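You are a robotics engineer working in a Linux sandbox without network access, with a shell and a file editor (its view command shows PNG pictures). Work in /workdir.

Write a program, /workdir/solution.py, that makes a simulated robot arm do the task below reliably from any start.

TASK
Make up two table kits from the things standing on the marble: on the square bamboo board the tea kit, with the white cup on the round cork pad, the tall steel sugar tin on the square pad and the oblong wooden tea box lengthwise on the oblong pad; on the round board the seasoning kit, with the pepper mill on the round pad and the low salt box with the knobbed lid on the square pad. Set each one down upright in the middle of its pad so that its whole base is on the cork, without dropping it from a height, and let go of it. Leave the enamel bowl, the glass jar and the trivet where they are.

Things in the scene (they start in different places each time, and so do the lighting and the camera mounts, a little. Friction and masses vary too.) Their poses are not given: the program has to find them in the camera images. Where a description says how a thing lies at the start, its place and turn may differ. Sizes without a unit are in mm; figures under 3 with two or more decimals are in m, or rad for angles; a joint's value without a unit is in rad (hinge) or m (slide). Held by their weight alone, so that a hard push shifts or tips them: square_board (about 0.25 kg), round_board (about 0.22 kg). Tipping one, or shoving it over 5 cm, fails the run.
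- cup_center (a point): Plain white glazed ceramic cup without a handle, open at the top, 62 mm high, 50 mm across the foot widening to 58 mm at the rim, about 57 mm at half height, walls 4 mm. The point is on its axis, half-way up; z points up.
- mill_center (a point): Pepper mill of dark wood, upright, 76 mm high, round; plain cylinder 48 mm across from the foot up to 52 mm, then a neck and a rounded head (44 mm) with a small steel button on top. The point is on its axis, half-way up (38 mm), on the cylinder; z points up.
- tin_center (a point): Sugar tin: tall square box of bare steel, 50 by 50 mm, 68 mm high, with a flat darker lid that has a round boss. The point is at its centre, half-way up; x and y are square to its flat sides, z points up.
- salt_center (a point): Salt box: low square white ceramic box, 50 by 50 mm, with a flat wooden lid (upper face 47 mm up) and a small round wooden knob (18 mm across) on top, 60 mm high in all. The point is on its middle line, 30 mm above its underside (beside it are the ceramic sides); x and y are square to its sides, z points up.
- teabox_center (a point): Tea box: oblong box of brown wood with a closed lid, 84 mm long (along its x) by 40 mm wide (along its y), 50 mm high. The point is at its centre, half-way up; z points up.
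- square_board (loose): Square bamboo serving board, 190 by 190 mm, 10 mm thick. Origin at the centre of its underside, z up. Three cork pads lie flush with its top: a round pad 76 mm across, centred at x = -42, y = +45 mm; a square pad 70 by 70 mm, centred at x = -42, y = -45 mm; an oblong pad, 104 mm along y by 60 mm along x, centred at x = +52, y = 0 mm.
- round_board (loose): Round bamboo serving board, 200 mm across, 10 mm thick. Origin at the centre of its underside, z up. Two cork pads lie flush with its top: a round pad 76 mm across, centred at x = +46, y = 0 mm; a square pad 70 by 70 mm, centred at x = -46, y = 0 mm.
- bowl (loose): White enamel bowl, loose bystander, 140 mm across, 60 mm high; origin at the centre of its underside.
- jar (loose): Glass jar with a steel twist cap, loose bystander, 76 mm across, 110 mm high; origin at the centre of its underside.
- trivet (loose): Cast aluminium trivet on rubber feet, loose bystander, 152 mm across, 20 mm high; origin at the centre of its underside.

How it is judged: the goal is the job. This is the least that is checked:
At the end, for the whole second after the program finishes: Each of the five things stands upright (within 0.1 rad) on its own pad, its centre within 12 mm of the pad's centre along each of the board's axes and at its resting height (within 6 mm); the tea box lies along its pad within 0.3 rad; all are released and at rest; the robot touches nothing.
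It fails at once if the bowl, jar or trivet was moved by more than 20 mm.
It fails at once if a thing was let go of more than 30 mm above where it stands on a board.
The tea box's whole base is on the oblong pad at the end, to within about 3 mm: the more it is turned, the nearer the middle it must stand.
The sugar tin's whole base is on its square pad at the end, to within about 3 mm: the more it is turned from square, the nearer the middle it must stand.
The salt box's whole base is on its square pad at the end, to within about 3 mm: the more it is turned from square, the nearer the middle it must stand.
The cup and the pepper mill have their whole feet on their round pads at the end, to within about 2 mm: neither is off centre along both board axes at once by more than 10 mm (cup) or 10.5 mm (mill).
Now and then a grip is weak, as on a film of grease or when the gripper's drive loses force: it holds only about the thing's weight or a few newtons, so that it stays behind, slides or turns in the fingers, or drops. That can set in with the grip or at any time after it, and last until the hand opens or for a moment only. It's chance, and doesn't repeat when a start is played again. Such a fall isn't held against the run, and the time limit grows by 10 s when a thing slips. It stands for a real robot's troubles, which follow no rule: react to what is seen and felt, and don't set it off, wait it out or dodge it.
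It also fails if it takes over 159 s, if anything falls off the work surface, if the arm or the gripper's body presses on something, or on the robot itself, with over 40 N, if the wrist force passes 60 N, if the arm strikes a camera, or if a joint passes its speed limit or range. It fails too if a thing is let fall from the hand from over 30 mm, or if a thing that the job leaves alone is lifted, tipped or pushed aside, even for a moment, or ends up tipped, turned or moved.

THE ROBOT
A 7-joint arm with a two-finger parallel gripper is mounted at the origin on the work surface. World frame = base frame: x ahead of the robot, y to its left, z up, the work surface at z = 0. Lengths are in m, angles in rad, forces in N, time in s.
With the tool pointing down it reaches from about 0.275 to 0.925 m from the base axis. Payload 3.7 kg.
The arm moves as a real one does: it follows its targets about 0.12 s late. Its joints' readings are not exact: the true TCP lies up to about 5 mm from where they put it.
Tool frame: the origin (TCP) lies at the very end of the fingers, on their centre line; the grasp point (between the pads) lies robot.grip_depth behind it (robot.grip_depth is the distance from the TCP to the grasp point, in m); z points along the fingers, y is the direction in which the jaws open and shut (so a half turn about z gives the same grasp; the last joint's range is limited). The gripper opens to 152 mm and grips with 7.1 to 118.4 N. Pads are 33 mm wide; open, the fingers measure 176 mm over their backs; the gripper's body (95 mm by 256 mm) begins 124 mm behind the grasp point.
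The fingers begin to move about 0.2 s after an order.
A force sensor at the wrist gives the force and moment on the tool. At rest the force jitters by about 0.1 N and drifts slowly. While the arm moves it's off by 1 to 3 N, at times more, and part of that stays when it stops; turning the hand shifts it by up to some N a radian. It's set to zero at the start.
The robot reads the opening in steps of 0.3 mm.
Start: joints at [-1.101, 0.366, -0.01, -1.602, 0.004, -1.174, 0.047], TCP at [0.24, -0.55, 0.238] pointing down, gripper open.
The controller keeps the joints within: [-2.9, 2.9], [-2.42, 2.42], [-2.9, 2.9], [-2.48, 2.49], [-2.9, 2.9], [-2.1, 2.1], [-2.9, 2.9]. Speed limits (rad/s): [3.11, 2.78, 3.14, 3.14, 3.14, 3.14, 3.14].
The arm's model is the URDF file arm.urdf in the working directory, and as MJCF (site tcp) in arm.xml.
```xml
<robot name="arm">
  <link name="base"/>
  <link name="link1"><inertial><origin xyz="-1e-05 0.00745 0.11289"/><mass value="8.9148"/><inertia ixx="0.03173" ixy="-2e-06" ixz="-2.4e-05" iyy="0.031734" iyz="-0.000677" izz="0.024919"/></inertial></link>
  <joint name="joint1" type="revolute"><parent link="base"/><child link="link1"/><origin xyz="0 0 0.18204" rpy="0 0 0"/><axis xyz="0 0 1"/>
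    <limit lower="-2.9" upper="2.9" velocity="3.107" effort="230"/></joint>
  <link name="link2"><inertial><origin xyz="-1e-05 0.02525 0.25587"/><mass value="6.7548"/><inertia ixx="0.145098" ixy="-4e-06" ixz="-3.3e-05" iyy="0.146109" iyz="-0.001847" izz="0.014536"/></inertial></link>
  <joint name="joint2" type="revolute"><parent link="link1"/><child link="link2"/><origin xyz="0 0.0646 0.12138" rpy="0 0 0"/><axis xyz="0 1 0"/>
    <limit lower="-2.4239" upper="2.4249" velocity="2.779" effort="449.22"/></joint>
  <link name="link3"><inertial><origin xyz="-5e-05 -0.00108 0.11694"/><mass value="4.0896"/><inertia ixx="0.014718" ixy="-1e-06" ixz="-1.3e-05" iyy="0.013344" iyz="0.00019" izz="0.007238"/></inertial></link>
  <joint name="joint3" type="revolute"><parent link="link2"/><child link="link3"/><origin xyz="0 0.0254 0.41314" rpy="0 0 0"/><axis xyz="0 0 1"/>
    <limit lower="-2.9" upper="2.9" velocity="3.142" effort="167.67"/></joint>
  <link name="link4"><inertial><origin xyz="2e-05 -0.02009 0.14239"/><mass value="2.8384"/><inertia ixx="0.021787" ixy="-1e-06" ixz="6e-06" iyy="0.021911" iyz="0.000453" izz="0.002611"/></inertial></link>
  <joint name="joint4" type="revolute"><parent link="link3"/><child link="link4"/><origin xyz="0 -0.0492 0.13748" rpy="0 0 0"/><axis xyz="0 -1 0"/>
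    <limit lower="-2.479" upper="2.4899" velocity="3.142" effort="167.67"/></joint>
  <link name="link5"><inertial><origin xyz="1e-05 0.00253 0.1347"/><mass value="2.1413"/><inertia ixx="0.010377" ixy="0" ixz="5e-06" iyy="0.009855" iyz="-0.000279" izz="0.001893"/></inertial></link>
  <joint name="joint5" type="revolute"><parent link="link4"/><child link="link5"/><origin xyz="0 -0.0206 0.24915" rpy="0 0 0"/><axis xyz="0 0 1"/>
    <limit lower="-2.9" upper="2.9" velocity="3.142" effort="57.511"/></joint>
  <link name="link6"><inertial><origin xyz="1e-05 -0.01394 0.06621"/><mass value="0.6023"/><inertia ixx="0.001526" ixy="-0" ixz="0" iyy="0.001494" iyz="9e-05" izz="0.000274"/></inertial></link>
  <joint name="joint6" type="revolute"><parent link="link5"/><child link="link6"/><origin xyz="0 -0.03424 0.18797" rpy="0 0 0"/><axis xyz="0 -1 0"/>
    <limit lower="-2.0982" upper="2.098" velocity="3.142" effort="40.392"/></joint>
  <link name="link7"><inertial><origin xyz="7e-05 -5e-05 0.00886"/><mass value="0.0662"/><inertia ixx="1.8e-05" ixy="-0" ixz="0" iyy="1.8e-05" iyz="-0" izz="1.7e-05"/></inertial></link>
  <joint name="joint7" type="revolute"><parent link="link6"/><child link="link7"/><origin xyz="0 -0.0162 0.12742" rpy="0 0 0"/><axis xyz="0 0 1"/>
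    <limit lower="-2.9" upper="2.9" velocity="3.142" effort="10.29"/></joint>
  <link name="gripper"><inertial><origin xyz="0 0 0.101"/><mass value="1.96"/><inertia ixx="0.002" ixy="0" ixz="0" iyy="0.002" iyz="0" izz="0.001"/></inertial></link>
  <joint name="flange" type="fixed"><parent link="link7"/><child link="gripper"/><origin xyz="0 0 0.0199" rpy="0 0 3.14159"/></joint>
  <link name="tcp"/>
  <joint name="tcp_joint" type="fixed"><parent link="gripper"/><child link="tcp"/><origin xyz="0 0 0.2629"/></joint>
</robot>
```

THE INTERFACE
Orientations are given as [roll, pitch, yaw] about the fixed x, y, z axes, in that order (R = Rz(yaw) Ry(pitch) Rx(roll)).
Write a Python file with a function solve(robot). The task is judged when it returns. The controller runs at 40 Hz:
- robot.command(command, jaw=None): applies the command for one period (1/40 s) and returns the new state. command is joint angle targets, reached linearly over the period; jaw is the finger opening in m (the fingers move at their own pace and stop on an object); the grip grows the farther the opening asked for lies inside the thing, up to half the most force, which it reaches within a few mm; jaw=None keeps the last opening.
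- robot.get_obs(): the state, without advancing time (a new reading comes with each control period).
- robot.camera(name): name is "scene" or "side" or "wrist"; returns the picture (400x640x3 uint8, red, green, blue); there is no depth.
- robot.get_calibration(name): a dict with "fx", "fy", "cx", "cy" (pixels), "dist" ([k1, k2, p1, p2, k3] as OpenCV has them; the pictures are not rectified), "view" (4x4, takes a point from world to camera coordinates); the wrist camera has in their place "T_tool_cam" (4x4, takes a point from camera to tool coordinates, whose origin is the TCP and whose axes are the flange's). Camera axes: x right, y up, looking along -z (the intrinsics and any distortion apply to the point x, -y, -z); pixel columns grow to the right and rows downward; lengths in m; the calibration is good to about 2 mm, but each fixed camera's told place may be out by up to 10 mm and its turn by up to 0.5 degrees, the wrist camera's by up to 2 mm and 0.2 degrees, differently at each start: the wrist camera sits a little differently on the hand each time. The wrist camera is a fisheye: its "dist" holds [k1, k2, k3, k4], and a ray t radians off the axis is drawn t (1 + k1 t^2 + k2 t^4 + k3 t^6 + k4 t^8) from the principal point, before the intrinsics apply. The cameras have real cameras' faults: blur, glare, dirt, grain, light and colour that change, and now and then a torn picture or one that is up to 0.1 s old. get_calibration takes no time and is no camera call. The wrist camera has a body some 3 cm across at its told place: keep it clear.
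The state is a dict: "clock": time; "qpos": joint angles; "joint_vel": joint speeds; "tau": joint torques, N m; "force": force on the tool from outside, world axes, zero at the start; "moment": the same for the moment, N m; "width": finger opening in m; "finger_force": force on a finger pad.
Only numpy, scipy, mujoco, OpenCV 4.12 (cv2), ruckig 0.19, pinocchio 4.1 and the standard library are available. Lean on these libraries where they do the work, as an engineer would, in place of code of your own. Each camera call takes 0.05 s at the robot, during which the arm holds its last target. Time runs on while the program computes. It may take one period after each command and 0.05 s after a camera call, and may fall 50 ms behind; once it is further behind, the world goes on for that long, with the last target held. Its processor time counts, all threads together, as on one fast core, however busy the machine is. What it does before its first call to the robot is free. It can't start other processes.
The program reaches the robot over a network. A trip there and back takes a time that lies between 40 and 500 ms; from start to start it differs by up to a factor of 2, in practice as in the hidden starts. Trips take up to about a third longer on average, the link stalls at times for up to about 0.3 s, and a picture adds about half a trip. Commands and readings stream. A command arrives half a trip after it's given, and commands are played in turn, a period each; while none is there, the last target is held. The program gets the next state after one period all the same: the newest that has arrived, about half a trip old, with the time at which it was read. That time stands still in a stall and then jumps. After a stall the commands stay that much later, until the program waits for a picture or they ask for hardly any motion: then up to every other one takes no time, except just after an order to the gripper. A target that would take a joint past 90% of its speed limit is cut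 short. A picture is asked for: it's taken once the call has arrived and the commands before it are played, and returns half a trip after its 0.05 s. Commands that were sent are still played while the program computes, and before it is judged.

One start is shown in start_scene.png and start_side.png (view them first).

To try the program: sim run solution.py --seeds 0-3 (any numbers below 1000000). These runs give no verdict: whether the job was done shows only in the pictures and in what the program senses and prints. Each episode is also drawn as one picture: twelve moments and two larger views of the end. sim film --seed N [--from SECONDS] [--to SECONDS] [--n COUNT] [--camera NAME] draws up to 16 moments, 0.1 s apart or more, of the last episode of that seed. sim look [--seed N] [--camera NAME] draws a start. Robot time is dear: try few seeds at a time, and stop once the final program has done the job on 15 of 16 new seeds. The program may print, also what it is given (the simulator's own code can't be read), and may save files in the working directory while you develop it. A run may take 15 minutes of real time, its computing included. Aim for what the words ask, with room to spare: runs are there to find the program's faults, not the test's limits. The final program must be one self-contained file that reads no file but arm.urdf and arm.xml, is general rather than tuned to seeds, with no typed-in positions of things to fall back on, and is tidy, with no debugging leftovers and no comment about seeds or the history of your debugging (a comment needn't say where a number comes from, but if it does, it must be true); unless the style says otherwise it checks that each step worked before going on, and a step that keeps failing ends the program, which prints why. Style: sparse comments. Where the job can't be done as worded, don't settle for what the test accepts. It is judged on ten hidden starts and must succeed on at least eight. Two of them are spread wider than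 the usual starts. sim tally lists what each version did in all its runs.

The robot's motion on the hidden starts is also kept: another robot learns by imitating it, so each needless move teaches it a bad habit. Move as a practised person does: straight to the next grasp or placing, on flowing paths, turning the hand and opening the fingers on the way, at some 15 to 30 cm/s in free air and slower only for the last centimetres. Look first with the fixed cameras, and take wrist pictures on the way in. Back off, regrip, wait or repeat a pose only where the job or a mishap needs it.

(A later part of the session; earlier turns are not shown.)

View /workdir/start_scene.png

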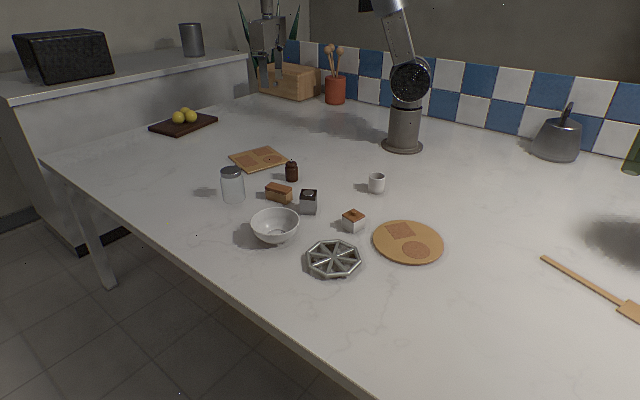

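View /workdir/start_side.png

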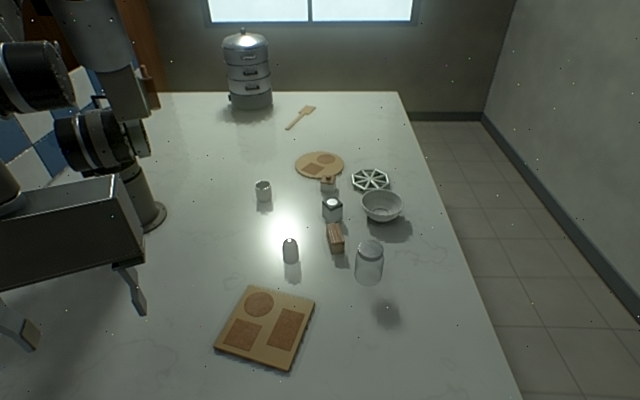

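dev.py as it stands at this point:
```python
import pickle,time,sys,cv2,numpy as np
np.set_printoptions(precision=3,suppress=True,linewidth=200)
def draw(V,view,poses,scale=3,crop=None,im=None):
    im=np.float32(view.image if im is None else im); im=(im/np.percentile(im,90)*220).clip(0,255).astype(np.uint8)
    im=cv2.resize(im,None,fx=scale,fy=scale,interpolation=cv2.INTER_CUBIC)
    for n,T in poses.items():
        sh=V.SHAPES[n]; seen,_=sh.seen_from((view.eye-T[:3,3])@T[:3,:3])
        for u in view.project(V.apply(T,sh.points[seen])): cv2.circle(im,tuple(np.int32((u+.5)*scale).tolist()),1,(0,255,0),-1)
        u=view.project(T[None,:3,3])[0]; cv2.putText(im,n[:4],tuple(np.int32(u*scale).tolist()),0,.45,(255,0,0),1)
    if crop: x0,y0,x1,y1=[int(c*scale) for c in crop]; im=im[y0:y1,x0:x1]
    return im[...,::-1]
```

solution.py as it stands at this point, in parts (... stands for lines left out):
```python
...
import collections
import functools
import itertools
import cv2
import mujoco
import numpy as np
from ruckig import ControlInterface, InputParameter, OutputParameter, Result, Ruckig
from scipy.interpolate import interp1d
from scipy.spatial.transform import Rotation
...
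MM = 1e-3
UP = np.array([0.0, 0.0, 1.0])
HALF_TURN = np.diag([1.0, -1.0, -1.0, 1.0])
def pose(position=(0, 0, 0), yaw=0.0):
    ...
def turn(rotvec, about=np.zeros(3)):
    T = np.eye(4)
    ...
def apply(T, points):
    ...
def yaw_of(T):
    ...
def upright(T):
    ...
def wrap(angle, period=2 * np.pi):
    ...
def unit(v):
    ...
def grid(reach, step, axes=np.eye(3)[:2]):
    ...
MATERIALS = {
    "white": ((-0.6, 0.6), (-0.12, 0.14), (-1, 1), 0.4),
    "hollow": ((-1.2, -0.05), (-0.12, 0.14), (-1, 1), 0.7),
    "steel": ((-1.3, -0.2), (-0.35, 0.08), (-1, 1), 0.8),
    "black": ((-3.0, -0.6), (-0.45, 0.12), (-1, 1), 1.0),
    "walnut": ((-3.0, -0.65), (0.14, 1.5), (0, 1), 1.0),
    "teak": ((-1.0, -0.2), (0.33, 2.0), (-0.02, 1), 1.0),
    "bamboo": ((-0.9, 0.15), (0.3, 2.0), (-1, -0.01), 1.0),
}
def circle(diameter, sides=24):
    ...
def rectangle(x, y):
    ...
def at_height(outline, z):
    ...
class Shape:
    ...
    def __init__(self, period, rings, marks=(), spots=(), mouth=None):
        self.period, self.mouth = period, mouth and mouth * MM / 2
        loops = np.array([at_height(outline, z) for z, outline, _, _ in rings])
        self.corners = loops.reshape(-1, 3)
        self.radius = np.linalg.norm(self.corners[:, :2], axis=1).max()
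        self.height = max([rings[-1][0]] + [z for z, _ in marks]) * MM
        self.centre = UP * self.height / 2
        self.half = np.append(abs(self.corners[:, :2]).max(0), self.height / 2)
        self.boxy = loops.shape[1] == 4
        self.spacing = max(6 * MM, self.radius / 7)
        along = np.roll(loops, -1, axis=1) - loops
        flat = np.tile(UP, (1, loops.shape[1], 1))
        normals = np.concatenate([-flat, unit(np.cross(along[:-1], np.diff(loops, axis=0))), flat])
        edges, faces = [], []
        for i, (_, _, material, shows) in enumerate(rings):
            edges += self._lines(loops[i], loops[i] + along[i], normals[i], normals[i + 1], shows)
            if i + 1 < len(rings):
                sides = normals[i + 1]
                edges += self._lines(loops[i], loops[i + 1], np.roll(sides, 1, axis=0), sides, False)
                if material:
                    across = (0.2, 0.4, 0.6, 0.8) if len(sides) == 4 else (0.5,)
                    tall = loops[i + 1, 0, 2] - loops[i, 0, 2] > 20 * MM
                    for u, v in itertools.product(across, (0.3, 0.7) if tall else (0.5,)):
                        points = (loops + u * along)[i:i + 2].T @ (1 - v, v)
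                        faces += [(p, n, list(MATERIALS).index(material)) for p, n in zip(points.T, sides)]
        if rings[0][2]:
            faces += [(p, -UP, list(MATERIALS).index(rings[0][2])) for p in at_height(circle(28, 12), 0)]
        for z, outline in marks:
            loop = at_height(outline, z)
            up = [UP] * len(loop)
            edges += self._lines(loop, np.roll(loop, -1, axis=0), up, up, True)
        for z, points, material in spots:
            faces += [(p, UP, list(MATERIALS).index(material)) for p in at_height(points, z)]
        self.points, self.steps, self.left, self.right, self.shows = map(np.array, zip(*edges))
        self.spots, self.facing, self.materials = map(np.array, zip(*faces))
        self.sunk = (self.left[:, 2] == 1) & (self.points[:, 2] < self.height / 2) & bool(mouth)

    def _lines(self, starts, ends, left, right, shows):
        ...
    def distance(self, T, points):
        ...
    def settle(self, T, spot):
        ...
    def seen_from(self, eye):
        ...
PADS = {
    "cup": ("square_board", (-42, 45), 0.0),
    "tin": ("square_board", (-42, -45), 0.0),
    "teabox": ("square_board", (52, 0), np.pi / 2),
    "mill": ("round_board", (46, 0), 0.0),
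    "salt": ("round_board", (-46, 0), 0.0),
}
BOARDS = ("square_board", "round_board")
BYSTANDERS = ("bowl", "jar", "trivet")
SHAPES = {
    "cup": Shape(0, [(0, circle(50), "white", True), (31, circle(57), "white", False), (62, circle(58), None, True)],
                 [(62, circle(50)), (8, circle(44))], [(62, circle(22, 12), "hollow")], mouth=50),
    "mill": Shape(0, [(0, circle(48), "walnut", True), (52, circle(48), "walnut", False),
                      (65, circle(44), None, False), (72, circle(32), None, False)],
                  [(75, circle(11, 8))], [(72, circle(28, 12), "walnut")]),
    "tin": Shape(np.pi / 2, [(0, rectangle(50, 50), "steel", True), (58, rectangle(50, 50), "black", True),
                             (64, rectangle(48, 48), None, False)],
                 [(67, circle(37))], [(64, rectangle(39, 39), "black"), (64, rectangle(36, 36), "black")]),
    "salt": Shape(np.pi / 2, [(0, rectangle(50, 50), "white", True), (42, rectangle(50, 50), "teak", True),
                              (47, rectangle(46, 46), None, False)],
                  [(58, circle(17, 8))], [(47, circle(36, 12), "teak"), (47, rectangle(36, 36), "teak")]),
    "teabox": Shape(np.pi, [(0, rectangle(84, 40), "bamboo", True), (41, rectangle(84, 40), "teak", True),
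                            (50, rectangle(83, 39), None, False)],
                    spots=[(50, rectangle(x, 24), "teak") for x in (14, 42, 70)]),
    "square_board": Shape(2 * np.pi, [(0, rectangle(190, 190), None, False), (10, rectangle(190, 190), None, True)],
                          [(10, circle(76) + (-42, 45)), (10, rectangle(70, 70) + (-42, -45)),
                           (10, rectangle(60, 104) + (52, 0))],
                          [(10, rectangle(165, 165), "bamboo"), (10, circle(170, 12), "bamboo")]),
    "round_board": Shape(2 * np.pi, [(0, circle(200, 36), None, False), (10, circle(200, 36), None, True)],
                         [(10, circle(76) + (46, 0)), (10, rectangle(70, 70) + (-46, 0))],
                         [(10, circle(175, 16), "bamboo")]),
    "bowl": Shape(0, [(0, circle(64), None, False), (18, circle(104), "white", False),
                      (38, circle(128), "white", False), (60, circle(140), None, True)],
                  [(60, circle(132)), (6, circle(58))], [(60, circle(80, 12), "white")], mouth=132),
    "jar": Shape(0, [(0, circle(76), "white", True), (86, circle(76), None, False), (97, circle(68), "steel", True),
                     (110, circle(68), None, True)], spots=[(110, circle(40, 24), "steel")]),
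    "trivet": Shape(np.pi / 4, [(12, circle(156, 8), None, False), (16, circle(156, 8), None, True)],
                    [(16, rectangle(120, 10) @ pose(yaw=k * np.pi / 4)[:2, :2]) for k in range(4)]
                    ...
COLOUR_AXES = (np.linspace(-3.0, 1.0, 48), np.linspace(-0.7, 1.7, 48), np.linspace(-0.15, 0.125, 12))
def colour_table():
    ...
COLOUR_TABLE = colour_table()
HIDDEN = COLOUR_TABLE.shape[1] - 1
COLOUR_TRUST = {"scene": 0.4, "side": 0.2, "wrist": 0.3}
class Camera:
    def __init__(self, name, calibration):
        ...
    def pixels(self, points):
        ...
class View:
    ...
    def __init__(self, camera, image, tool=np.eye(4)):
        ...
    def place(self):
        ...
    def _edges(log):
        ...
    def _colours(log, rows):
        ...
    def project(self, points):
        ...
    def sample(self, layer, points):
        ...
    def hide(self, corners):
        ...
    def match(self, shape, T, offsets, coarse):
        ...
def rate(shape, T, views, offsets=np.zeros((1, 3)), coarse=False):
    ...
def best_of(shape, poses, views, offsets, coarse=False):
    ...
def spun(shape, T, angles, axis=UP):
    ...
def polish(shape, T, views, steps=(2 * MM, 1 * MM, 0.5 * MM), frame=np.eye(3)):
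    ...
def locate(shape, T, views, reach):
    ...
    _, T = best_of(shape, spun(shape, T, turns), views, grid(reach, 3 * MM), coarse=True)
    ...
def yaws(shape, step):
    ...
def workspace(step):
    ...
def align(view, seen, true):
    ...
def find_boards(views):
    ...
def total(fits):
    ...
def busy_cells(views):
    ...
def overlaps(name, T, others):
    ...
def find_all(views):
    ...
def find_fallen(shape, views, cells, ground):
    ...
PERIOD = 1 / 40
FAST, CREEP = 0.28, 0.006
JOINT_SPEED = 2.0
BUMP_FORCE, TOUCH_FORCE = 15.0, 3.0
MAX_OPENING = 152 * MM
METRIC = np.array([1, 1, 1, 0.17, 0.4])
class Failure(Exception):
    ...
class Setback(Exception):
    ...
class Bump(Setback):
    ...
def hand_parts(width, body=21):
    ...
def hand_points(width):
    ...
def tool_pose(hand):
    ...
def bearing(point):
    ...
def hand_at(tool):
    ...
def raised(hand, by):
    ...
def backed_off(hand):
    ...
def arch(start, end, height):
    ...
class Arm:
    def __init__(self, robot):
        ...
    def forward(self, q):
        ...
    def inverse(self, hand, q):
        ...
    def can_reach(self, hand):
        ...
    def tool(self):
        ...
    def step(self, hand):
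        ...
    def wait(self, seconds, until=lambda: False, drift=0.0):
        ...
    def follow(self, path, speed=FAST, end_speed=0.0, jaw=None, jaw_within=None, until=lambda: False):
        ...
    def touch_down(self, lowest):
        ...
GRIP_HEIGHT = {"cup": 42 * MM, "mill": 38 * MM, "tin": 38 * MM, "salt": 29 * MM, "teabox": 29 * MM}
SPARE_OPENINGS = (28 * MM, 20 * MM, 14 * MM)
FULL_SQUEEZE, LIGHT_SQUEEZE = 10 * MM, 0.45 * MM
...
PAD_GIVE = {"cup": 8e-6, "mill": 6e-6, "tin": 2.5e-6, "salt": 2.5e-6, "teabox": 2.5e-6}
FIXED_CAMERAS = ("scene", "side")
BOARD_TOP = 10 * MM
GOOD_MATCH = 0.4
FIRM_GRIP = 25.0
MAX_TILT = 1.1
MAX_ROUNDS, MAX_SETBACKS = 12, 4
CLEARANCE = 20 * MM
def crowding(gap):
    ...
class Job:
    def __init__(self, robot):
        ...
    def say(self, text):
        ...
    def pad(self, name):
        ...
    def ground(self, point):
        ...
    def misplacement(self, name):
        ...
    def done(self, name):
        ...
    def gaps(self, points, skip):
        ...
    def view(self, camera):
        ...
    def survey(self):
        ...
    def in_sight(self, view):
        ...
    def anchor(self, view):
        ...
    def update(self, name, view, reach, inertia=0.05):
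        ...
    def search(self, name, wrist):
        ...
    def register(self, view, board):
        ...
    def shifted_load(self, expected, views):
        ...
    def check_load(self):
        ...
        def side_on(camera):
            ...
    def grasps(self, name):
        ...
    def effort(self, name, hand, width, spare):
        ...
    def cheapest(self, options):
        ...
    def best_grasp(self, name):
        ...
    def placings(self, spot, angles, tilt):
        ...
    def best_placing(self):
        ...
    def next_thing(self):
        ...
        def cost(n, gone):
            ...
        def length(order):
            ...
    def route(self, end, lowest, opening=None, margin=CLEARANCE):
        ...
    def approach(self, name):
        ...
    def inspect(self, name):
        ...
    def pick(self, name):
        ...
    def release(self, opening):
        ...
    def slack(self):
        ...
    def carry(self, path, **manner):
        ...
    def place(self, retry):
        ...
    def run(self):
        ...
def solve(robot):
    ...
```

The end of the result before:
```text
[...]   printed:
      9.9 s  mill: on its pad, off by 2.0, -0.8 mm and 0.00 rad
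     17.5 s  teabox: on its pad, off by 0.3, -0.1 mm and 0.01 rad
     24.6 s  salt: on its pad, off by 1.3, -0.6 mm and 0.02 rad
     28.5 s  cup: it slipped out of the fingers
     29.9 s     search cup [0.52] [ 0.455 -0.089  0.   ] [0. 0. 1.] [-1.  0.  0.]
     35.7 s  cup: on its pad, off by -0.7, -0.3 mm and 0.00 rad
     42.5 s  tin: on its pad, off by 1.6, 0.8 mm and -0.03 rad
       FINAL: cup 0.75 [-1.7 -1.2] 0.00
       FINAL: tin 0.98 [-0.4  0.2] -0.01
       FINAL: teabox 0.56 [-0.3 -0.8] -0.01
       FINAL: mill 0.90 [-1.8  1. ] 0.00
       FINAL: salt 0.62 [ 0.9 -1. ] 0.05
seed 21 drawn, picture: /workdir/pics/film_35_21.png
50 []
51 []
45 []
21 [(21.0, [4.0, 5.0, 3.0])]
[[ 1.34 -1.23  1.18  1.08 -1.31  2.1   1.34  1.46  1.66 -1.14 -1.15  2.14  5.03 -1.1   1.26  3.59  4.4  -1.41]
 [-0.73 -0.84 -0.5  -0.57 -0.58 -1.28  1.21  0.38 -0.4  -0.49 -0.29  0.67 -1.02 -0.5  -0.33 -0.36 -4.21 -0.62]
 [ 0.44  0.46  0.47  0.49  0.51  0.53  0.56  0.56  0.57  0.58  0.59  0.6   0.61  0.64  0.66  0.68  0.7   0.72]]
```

```bash
cd /workdir; cat > fin.py <<'E'
from dev import *
import work as V
from work import *
L=[]
for s in sys.argv[1:]:
    d=pickle.load(open(f'data/r{s}.pkl','rb'))
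    class R: get_obs=lambda s:d['log'][0][2]
    A=Arm(R()); cams={c:Camera(c,d['cal'][c]) for c in d['cal']}
    F=find_boards([View(cams[c],im) for c,im,_,_ in d['shots'][:2]])
    for n,im,o,_ in d['shots'][-2:]:
        v=View(cams[n],im,A.forward(o['qpos'])); b=min(BOARDS,key=lambda b:np.linalg.norm(F[b][1][:2,3]-v.eye[:2]))
        P={b:locate(SHAPES[b],F[b][1],[v],.03)[1]}
        for k,(bb,(x,y),a) in PADS.items():
            if bb==b: P[k]=locate(SHAPES[k],P[b]@pose((x*MM,y*MM,.01),a),[v],.012)[1]
        L.append(draw(V,v,P,3,(216,36,416,236),im))
cv2.imwrite('pics/a.png',np.vstack([np.hstack(L[0::2]),np.hstack(L[1::2])]))
E
python3 fin.py 50 51 45; grep -E '^ +(1[1-7])\.' data/out50.txt | grep -v route;  grep -E '^ +(3[2-7])\.' data/out45.txt | grep -v route
```

View /workdir/pics/a.png

```text
     12.0 s     cup 0.59 0.64 [-0.5  6. ]
     12.0 s     teabox 0.94 0.93 [0. 0.]
     12.0 s     pick teabox [ 0.49   0.034  0.018 -1.885 -0.   ] open 0.068 gap 0.014
     16.0 s     square_board 0.67 0.72 [-3.3  2.9]
     16.0 s     hold teabox 0.58 0.61 [-0.3  0.6  4.5] 0.03 w 0.0399 ff 59 [0.84 0.88 0.28 0.35]
     16.9 s     contact True 1.0 [ 0.617  0.466  0.027 -1.121 -0.   ] ff 18
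     17.3 s     square_board 0.65 0.65 [-2.1 -1.7]
     17.3 s     teabox 0.85 0.86 [0.  1.4]
     17.3 s  teabox: on its pad, off by 1.2, -3.5 mm and -0.02 rad
     32.4 s     bowl 0.68 0.68 [1.1 0.4]
     32.4 s     teabox 1.01 1.00 [ 0.  -0.3]
     32.4 s     pick teabox [ 0.711 -0.098  0.018 -1.679 -0.   ] open 0.068 gap 0.014
     36.2 s     square_board 0.51 0.51 [-0.  0.]
     36.2 s     hold teabox 0.72 0.70 [-0.2  0.7  4.5] 0.07 w 0.0399 ff 59 [0.86 0.78 0.57 0.62]
     36.9 s     contact True 0.9 [ 0.569  0.307  0.027 -1.253 -0.   ] ff 15
     37.4 s     square_board 0.47 0.47 [1.8 0.3]
     37.4 s     teabox 0.71 0.74 [-0.4  0. ]
     37.4 s  teabox: on its pad, off by 0.9, 2.0 mm and 0.01 rad
```

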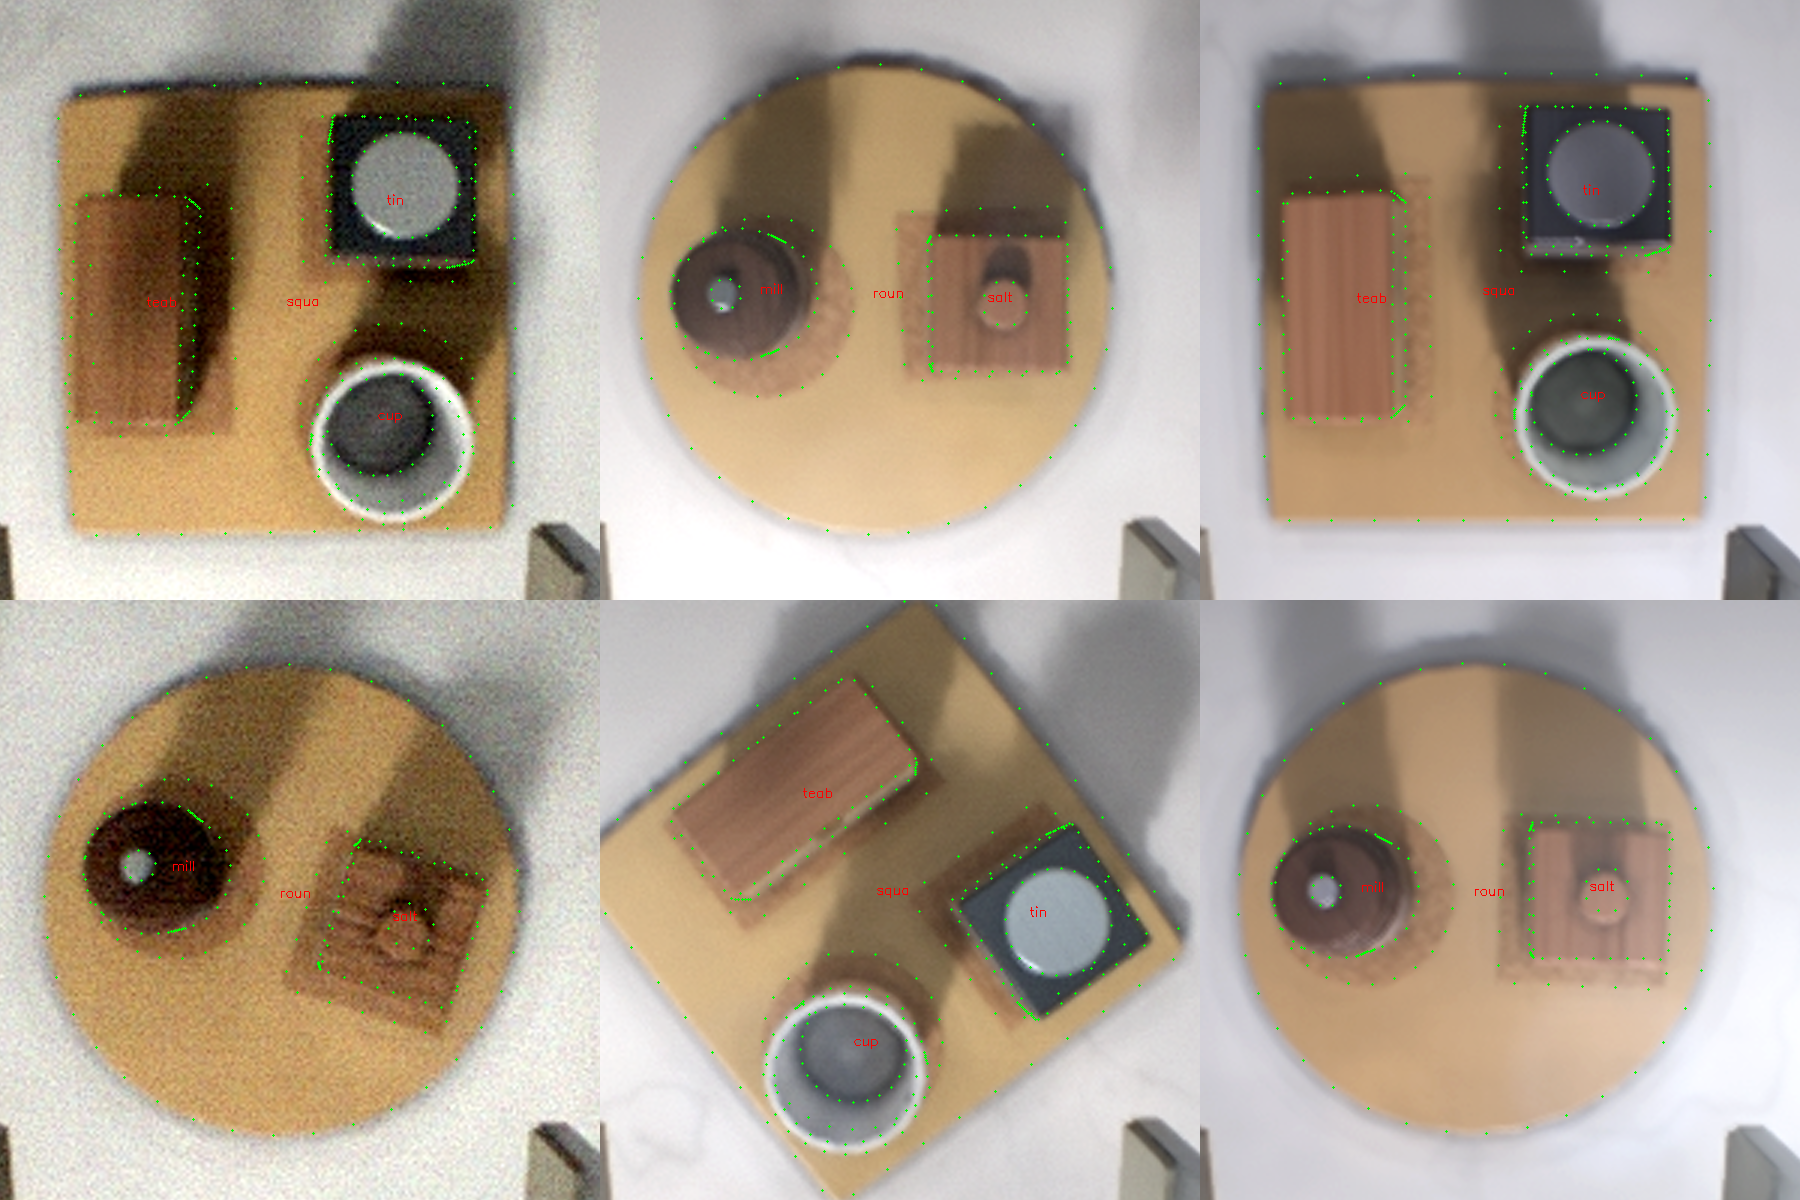

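```bash
cd /workdir; cat > err.py <<'E'
from dev import *
import work as V, re
from work import *
rows=[]; ims=[]
for s in sys.argv[1:]:
    d=pickle.load(open(f'data/r{s}.pkl','rb')); out=open(f'data/out{s}.txt').read()
    class R: get_obs=lambda s:d['log'][0][2]
    A=Arm(R()); cams={c:Camera(c,d['cal'][c]) for c in d['cal']}
    F=find_boards([View(cams[c],im) for c,im,_,_ in d['shots'][:2]])
    W=[x for x in d['shots'] if x[0]=='wrist']
    def mk(x):
        T=A.forward(x[2]['qpos']); v=View(cams['wrist'],x[1],T)
        for p in hand_parts(x[2]['width']): v.hide(apply(T,p))
        return v
    for t,n in re.findall(r'([\d.]+) s  (\w+): on its pad',out):
        k=int(np.argmin([abs(x[2]['clock']-float(t)) for x in W]))
        if W[k-1][2]['finger_force']<30: continue
        b=PADS[n][0]; P=pose((*(np.array(PADS[n][1])*MM),.01)); v1,v2=mk(W[k-1]),mk(W[k])
        s1,B1=locate(SHAPES[b],F[b][1],[v1],.024); s2,B2=locate(SHAPES[b],F[b][1],[v2],.024); Rt=v2.carrier[:3,:3]
        cmd=A.forward(d['log'][W[k][3]-1][0]); i=W[k][3]-1
        while d['log'][i][2]['finger_force']<5: i-=1
        rel=A.forward(d['log'][i][2]['qpos']); o=W[k-1][2]; vel=(A.forward(o['qpos']+.01*o['joint_vel'])-A.forward(o['qpos']))[:3,3]*100
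        r=np.r_[((rel-cmd)[:3,3]@Rt)[:2],(((B2-B1)@P)[:3,3]@Rt)[:2],vel@Rt]*1e3; rows.append(r)
        print(s,n.ljust(6),'%.2f %.2f'%(s1,s2),'track',r[:2].round(1),'padshift',r[2:4].round(1),'dyaw %.3f'%(yaw_of(B2)-yaw_of(B1)),'vel',r[4:].round())
        if n=='teabox': ims.append(np.vstack([draw(V,v,{b:B},2,(170,70,450,290),x[1]) for v,B,x in ((v1,B1,W[k-1]),(v2,B2,W[k]))]))
print(np.mean(rows,0),np.std(rows,0)); cv2.imwrite('pics/a.png',np.hstack(ims[:3]))
E
python3 err.py 50 51 45 21 11 12
```

View /workdir/pics/a.png

```text
50 salt   0.82 0.69 track [ 0.4 -0.2] padshift [-1.9  1.3] dyaw -0.015 vel [7. 0. 0.]
50 teabox 0.72 0.65 track [-0.2 -0.2] padshift [3.  0.6] dyaw -0.011 vel [-10. -18.  -1.]
50 mill   0.72 0.62 track [ 0.3 -0. ] padshift [ 4.8 -0.6] dyaw -0.022 vel [-4.  4.  4.]
50 cup    0.65 0.60 track [-0.3 -0.3] padshift [0.8 3.7] dyaw 0.022 vel [-2. -5. -0.]
50 tin    0.53 0.50 track [-1.2 -0.2] padshift [8.2 3.1] dyaw -0.017 vel [-17. -15.   0.]
51 tin    0.73 0.68 track [-0.   0.3] padshift [ 1.6 -0.7] dyaw 0.006 vel [-9.  9. 16.]
51 cup    0.67 0.68 track [-0.1  0. ] padshift [ 0.6 -0.4] dyaw -0.006 vel [-5.  2.  7.]
51 teabox 0.55 0.58 track [ 0.7 -0.1] padshift [-4.8 -0.6] dyaw -0.011 vel [ 8. -2.  4.]
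51 mill   0.76 0.75 track [ 0.  -0.3] padshift [-0.2  1.3] dyaw 0.010 vel [-7. -4. -1.]
51 salt   0.61 0.60 track [ 0.3 -0.1] padshift [12.   0.6] dyaw 0.143 vel [1. 0. 6.]
45 salt   0.71 0.70 track [0.1 0.1] padshift [-0.1  1.4] dyaw 0.007 vel [2. 6. 3.]
45 cup    0.65 0.68 track [ 0.5 -0.3] padshift [-0.6  0.3] dyaw 0.000 vel [-1. -1.  2.]
45 tin    0.59 0.56 track [-0.2 -0.2] padshift [-3.6  0.4] dyaw -0.127 vel [-9. -2.  4.]
45 mill   0.67 0.65 track [ 0.5 -0.1] padshift [-0.4  0.8] dyaw -0.007 vel [ 4. -3. -1.]
45 teabox 0.51 0.47 track [-0.6 -0.1] padshift [ 0.2 -2.1] dyaw 0.000 vel [ 0. -4. -1.]
21 mill   0.69 0.64 track [ 0.2 -0.1] padshift [-0.9 -3.3] dyaw 0.087 vel [6. 1. 0.]
21 teabox 0.86 0.82 track [ 0.1 -0.3] padshift [-0. -0.] dyaw 0.000 vel [ 4. -4.  1.]
21 salt   0.75 0.70 track [0.1 0. ] padshift [ 0.6 -1.1] dyaw -0.015 vel [-1.  6. -0.]
21 cup    0.70 0.69 track [-0.2 -0.4] padshift [-0.1  0.6] dyaw 0.006 vel [-2. -7.  2.]
21 tin    0.73 0.67 track [0.3 0.3] padshift [-2.  -0.5] dyaw 0.011 vel [ 6. -0. -0.]
11 cup    0.86 0.80 track [-0.6  0.3] padshift [0. 0.] dyaw 0.000 vel [0. 0. 2.]
11 teabox 0.67 0.68 track [ 0.9 -0.7] padshift [-1.1 -0.5] dyaw -0.017 vel [  7. -10.   9.]
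11 tin    0.71 0.67 track [ 0.3 -0.2] padshift [-3.9  0.7] dyaw 0.039 vel [ 6. -6.  1.]
11 salt   0.82 0.79 track [0.1 0.4] padshift [-0.1 -0.7] dyaw -0.002 vel [3. 3. 0.]
11 mill   0.78 0.77 track [0.  0.3] padshift [-1. -0.] dyaw -0.022 vel [-6. -7.  7.]
12 tin    0.61 0.54 track [-0.  -0.2] padshift [3.6 0.2] dyaw -0.030 vel [0. 2. 1.]
12 salt   0.76 0.77 track [-0.4 -0. ] padshift [0.3 1.7] dyaw 0.022 vel [-8.  1.  3.]
12 teabox 0.62 0.56 track [-0.3 -0.2] padshift [-1.5  1.3] dyaw 0.017 vel [ 0. -3.  2.]
12 cup    0.71 0.65 track [-0.  -0.1] padshift [ 1.7 -2.8] dyaw -0.020 vel [ 0.  7. 20.]
12 mill   0.71 0.65 track [ 0.1 -0.3] padshift [1.2 1.8] dyaw -0.095 vel [-4. -4.  0.]
[ 0.027 -0.095  0.543  0.223 -0.869 -1.764  2.974] [0.417 0.243 3.273 1.459 5.965 5.864 4.821]
```

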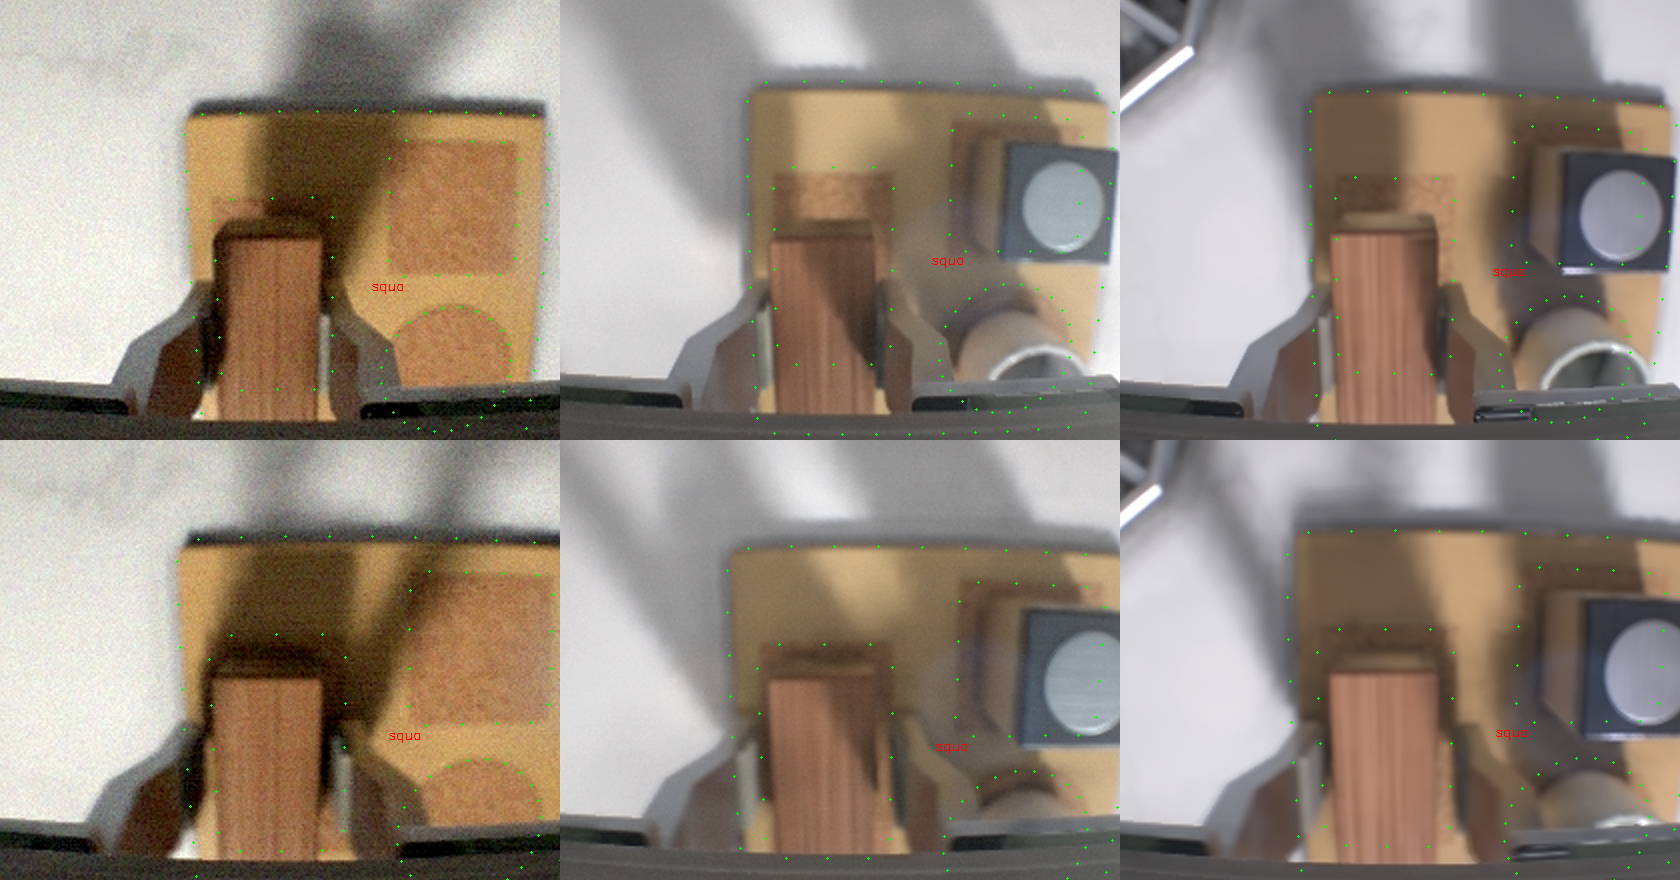

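```bash
cd /workdir; cat > err2.py <<'E'
from dev import *
import work as V, re, copy
from work import *
from multiprocessing import Pool
D=[]
for s in '50 51 45 21 11 12 2 3 4 5'.split():
    d=pickle.load(open(f'data/r{s}.pkl','rb')); out=open(f'data/out{s}.txt').read()
    class R: get_obs=lambda s:d['log'][0][2]
    A=Arm(R()); cams={c:Camera(c,d['cal'][c]) for c in d['cal']}
    F=find_boards([View(cams[c],im) for c,im,_,_ in d['shots'][:2]])
    W=[x for x in d['shots'] if x[0]=='wrist']; done=[]
    for t,n in re.findall(r'([\d.]+) s  (\w+): on its pad',out):
        k=int(np.argmin([abs(x[2]['clock']-float(t)) for x in W])); b=PADS[n][0]
        if W[k-1][2]['finger_force']>30:
            P=lambda n:pose((*(np.array(PADS[n][1])*MM),.01),PADS[n][2]); vs=[]
            T2=A.forward(W[k][2]['qpos']); B=F[b][1].copy(); B[:2,3]+=(T2-B@P(n))[:2,3]
            for x in W[k-1:k+1]:
                T=A.forward(x[2]['qpos']); v=View(cams['wrist'],x[1],T)
                H=[apply(T,p) for p in hand_parts(x[2]['width'])]
                O=[apply(T@pose((0,0,GRIP_HEIGHT[n]-.0115))@HALF_TURN,SHAPES[n].corners)]+[apply(B@P(m),SHAPES[m].corners) for m in done if PADS[m][0]==b]
                vs.append((v,x[1][:288],H,O))
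            D.append((b,B,P(n),vs))
        done.append(n)
src=open('work.py').read().replace("max(6 * MM, self.radius / 7)","5 * MM"); G={}; exec(src,G); DENSE=G['SHAPES']
def f(p):
    l,w,r,blur,dense,hide=p; rows=[]
    for b,B,P,vs in D:
        o=[]
        for v,im,H,O in vs:
            v=copy.copy(v); v.colours=v.colours.copy()
            log=cv2.log(cv2.GaussianBlur(np.float32(im),(0,0),blur)+float(2+.08*im.mean()))
            v.edges=View._edges(cv2.transform(log,np.array([[.35,.45,.2],[1,0,-1],[1,-2,1]])*[[l],[w],[r]]))
            for h in H+O*hide: v.hide(h)
            o.append(locate((DENSE if dense else SHAPES)[b],B,[v],.018))
        rows.append([*(((o[1][1]-o[0][1])@P)[:3,3]@v.carrier[:3,:3])[:2]*1e3,(yaw_of(o[0][1])-yaw_of(B))*100,o[0][0]])
    r=np.array(rows); return p,r[:,:3].mean(0).round(1),r[:,:3].std(0).round(2),abs(r[:,:3]).max(0).round(1),r[:,3].min().round(2),r[:,3].mean().round(2)
for r in Pool(4).map(f,[(1.73,.7,.4,1.2,0,0),(1.73,.7,.4,1.2,0,1),(1.73,.7,.4,1.2,1,1),(.7,1.5,1.5,1.2,1,1),(0,1.5,1.5,1.2,1,1),(0,1.5,3,1.2,1,1),(.7,1.5,3,1.2,1,1),(.7,1.5,3,1.2,0,1),(.7,1.5,3,2,1,1),(0,1.5,3,2,1,1),(.7,3,4,1.2,1,1),(1.2,3,4,1.6,1,1),(.7,1.5,3,1.2,1,0)]): print(*r)
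E
OPENBLAS_NUM_THREADS=1 python3 err2.py
```

```text
(1.73, 0.7, 0.4, 1.2, 0, 0) [0.1 0.  0.5] [2.29 1.46 2.43] [ 7.7  3.9 10.8] 0.51 0.72
(1.73, 0.7, 0.4, 1.2, 0, 1) [0.3 0.  1.1] [2.78 1.9  2.96] [11.2  8.9 12.5] 0.59 0.77
(1.73, 0.7, 0.4, 1.2, 1, 1) [0.2 0.  0.5] [3.   1.26 2.33] [11.7  3.   8.2] 0.57 0.76
(0.7, 1.5, 1.5, 1.2, 1, 1) [-0.1 -0.1  0.6] [0.64 0.71 1.42] [1.8 1.6 3.5] 0.55 0.78
(0, 1.5, 1.5, 1.2, 1, 1) [-0.1 -0.1  0.7] [0.7  0.74 1.4 ] [2.  1.6 4.2] 0.53 0.76
(0, 1.5, 3, 1.2, 1, 1) [-0.3 -0.2  0.8] [1.27 0.89 1.44] [7.4 2.3 4.5] 0.47 0.76
(0.7, 1.5, 3, 1.2, 1, 1) [-0.3 -0.2  0.7] [0.99 0.91 1.6 ] [5.1 2.5 4.5] 0.49 0.76
(0.7, 1.5, 3, 1.2, 0, 1) [ 0.  -0.   0.5] [1.06 1.18 1.64] [4.  4.9 4.5] 0.51 0.78
(0.7, 1.5, 3, 2, 1, 1) [-0.1 -0.1  0.8] [0.88 0.86 1.75] [3.4 2.2 6. ] 0.56 0.8
(0, 1.5, 3, 2, 1, 1) [-0.1 -0.2  0.8] [0.95 0.91 1.71] [3.4 3.6 6. ] 0.55 0.8
(0.7, 3, 4, 1.2, 1, 1) [-0.2 -0.2  0.7] [0.78 0.81 1.37] [3.5 2.3 4.2] 0.52 0.78
(1.2, 3, 4, 1.6, 1, 1) [-0.2 -0.2  0.7] [0.66 0.74 1.51] [2.3 2.3 4.2] 0.56 0.81
(0.7, 1.5, 3, 1.2, 1, 0) [-0.2 -0.   0.6] [0.73 0.99 1.42] [2.1 3.8 3.5] 0.46 0.71
```

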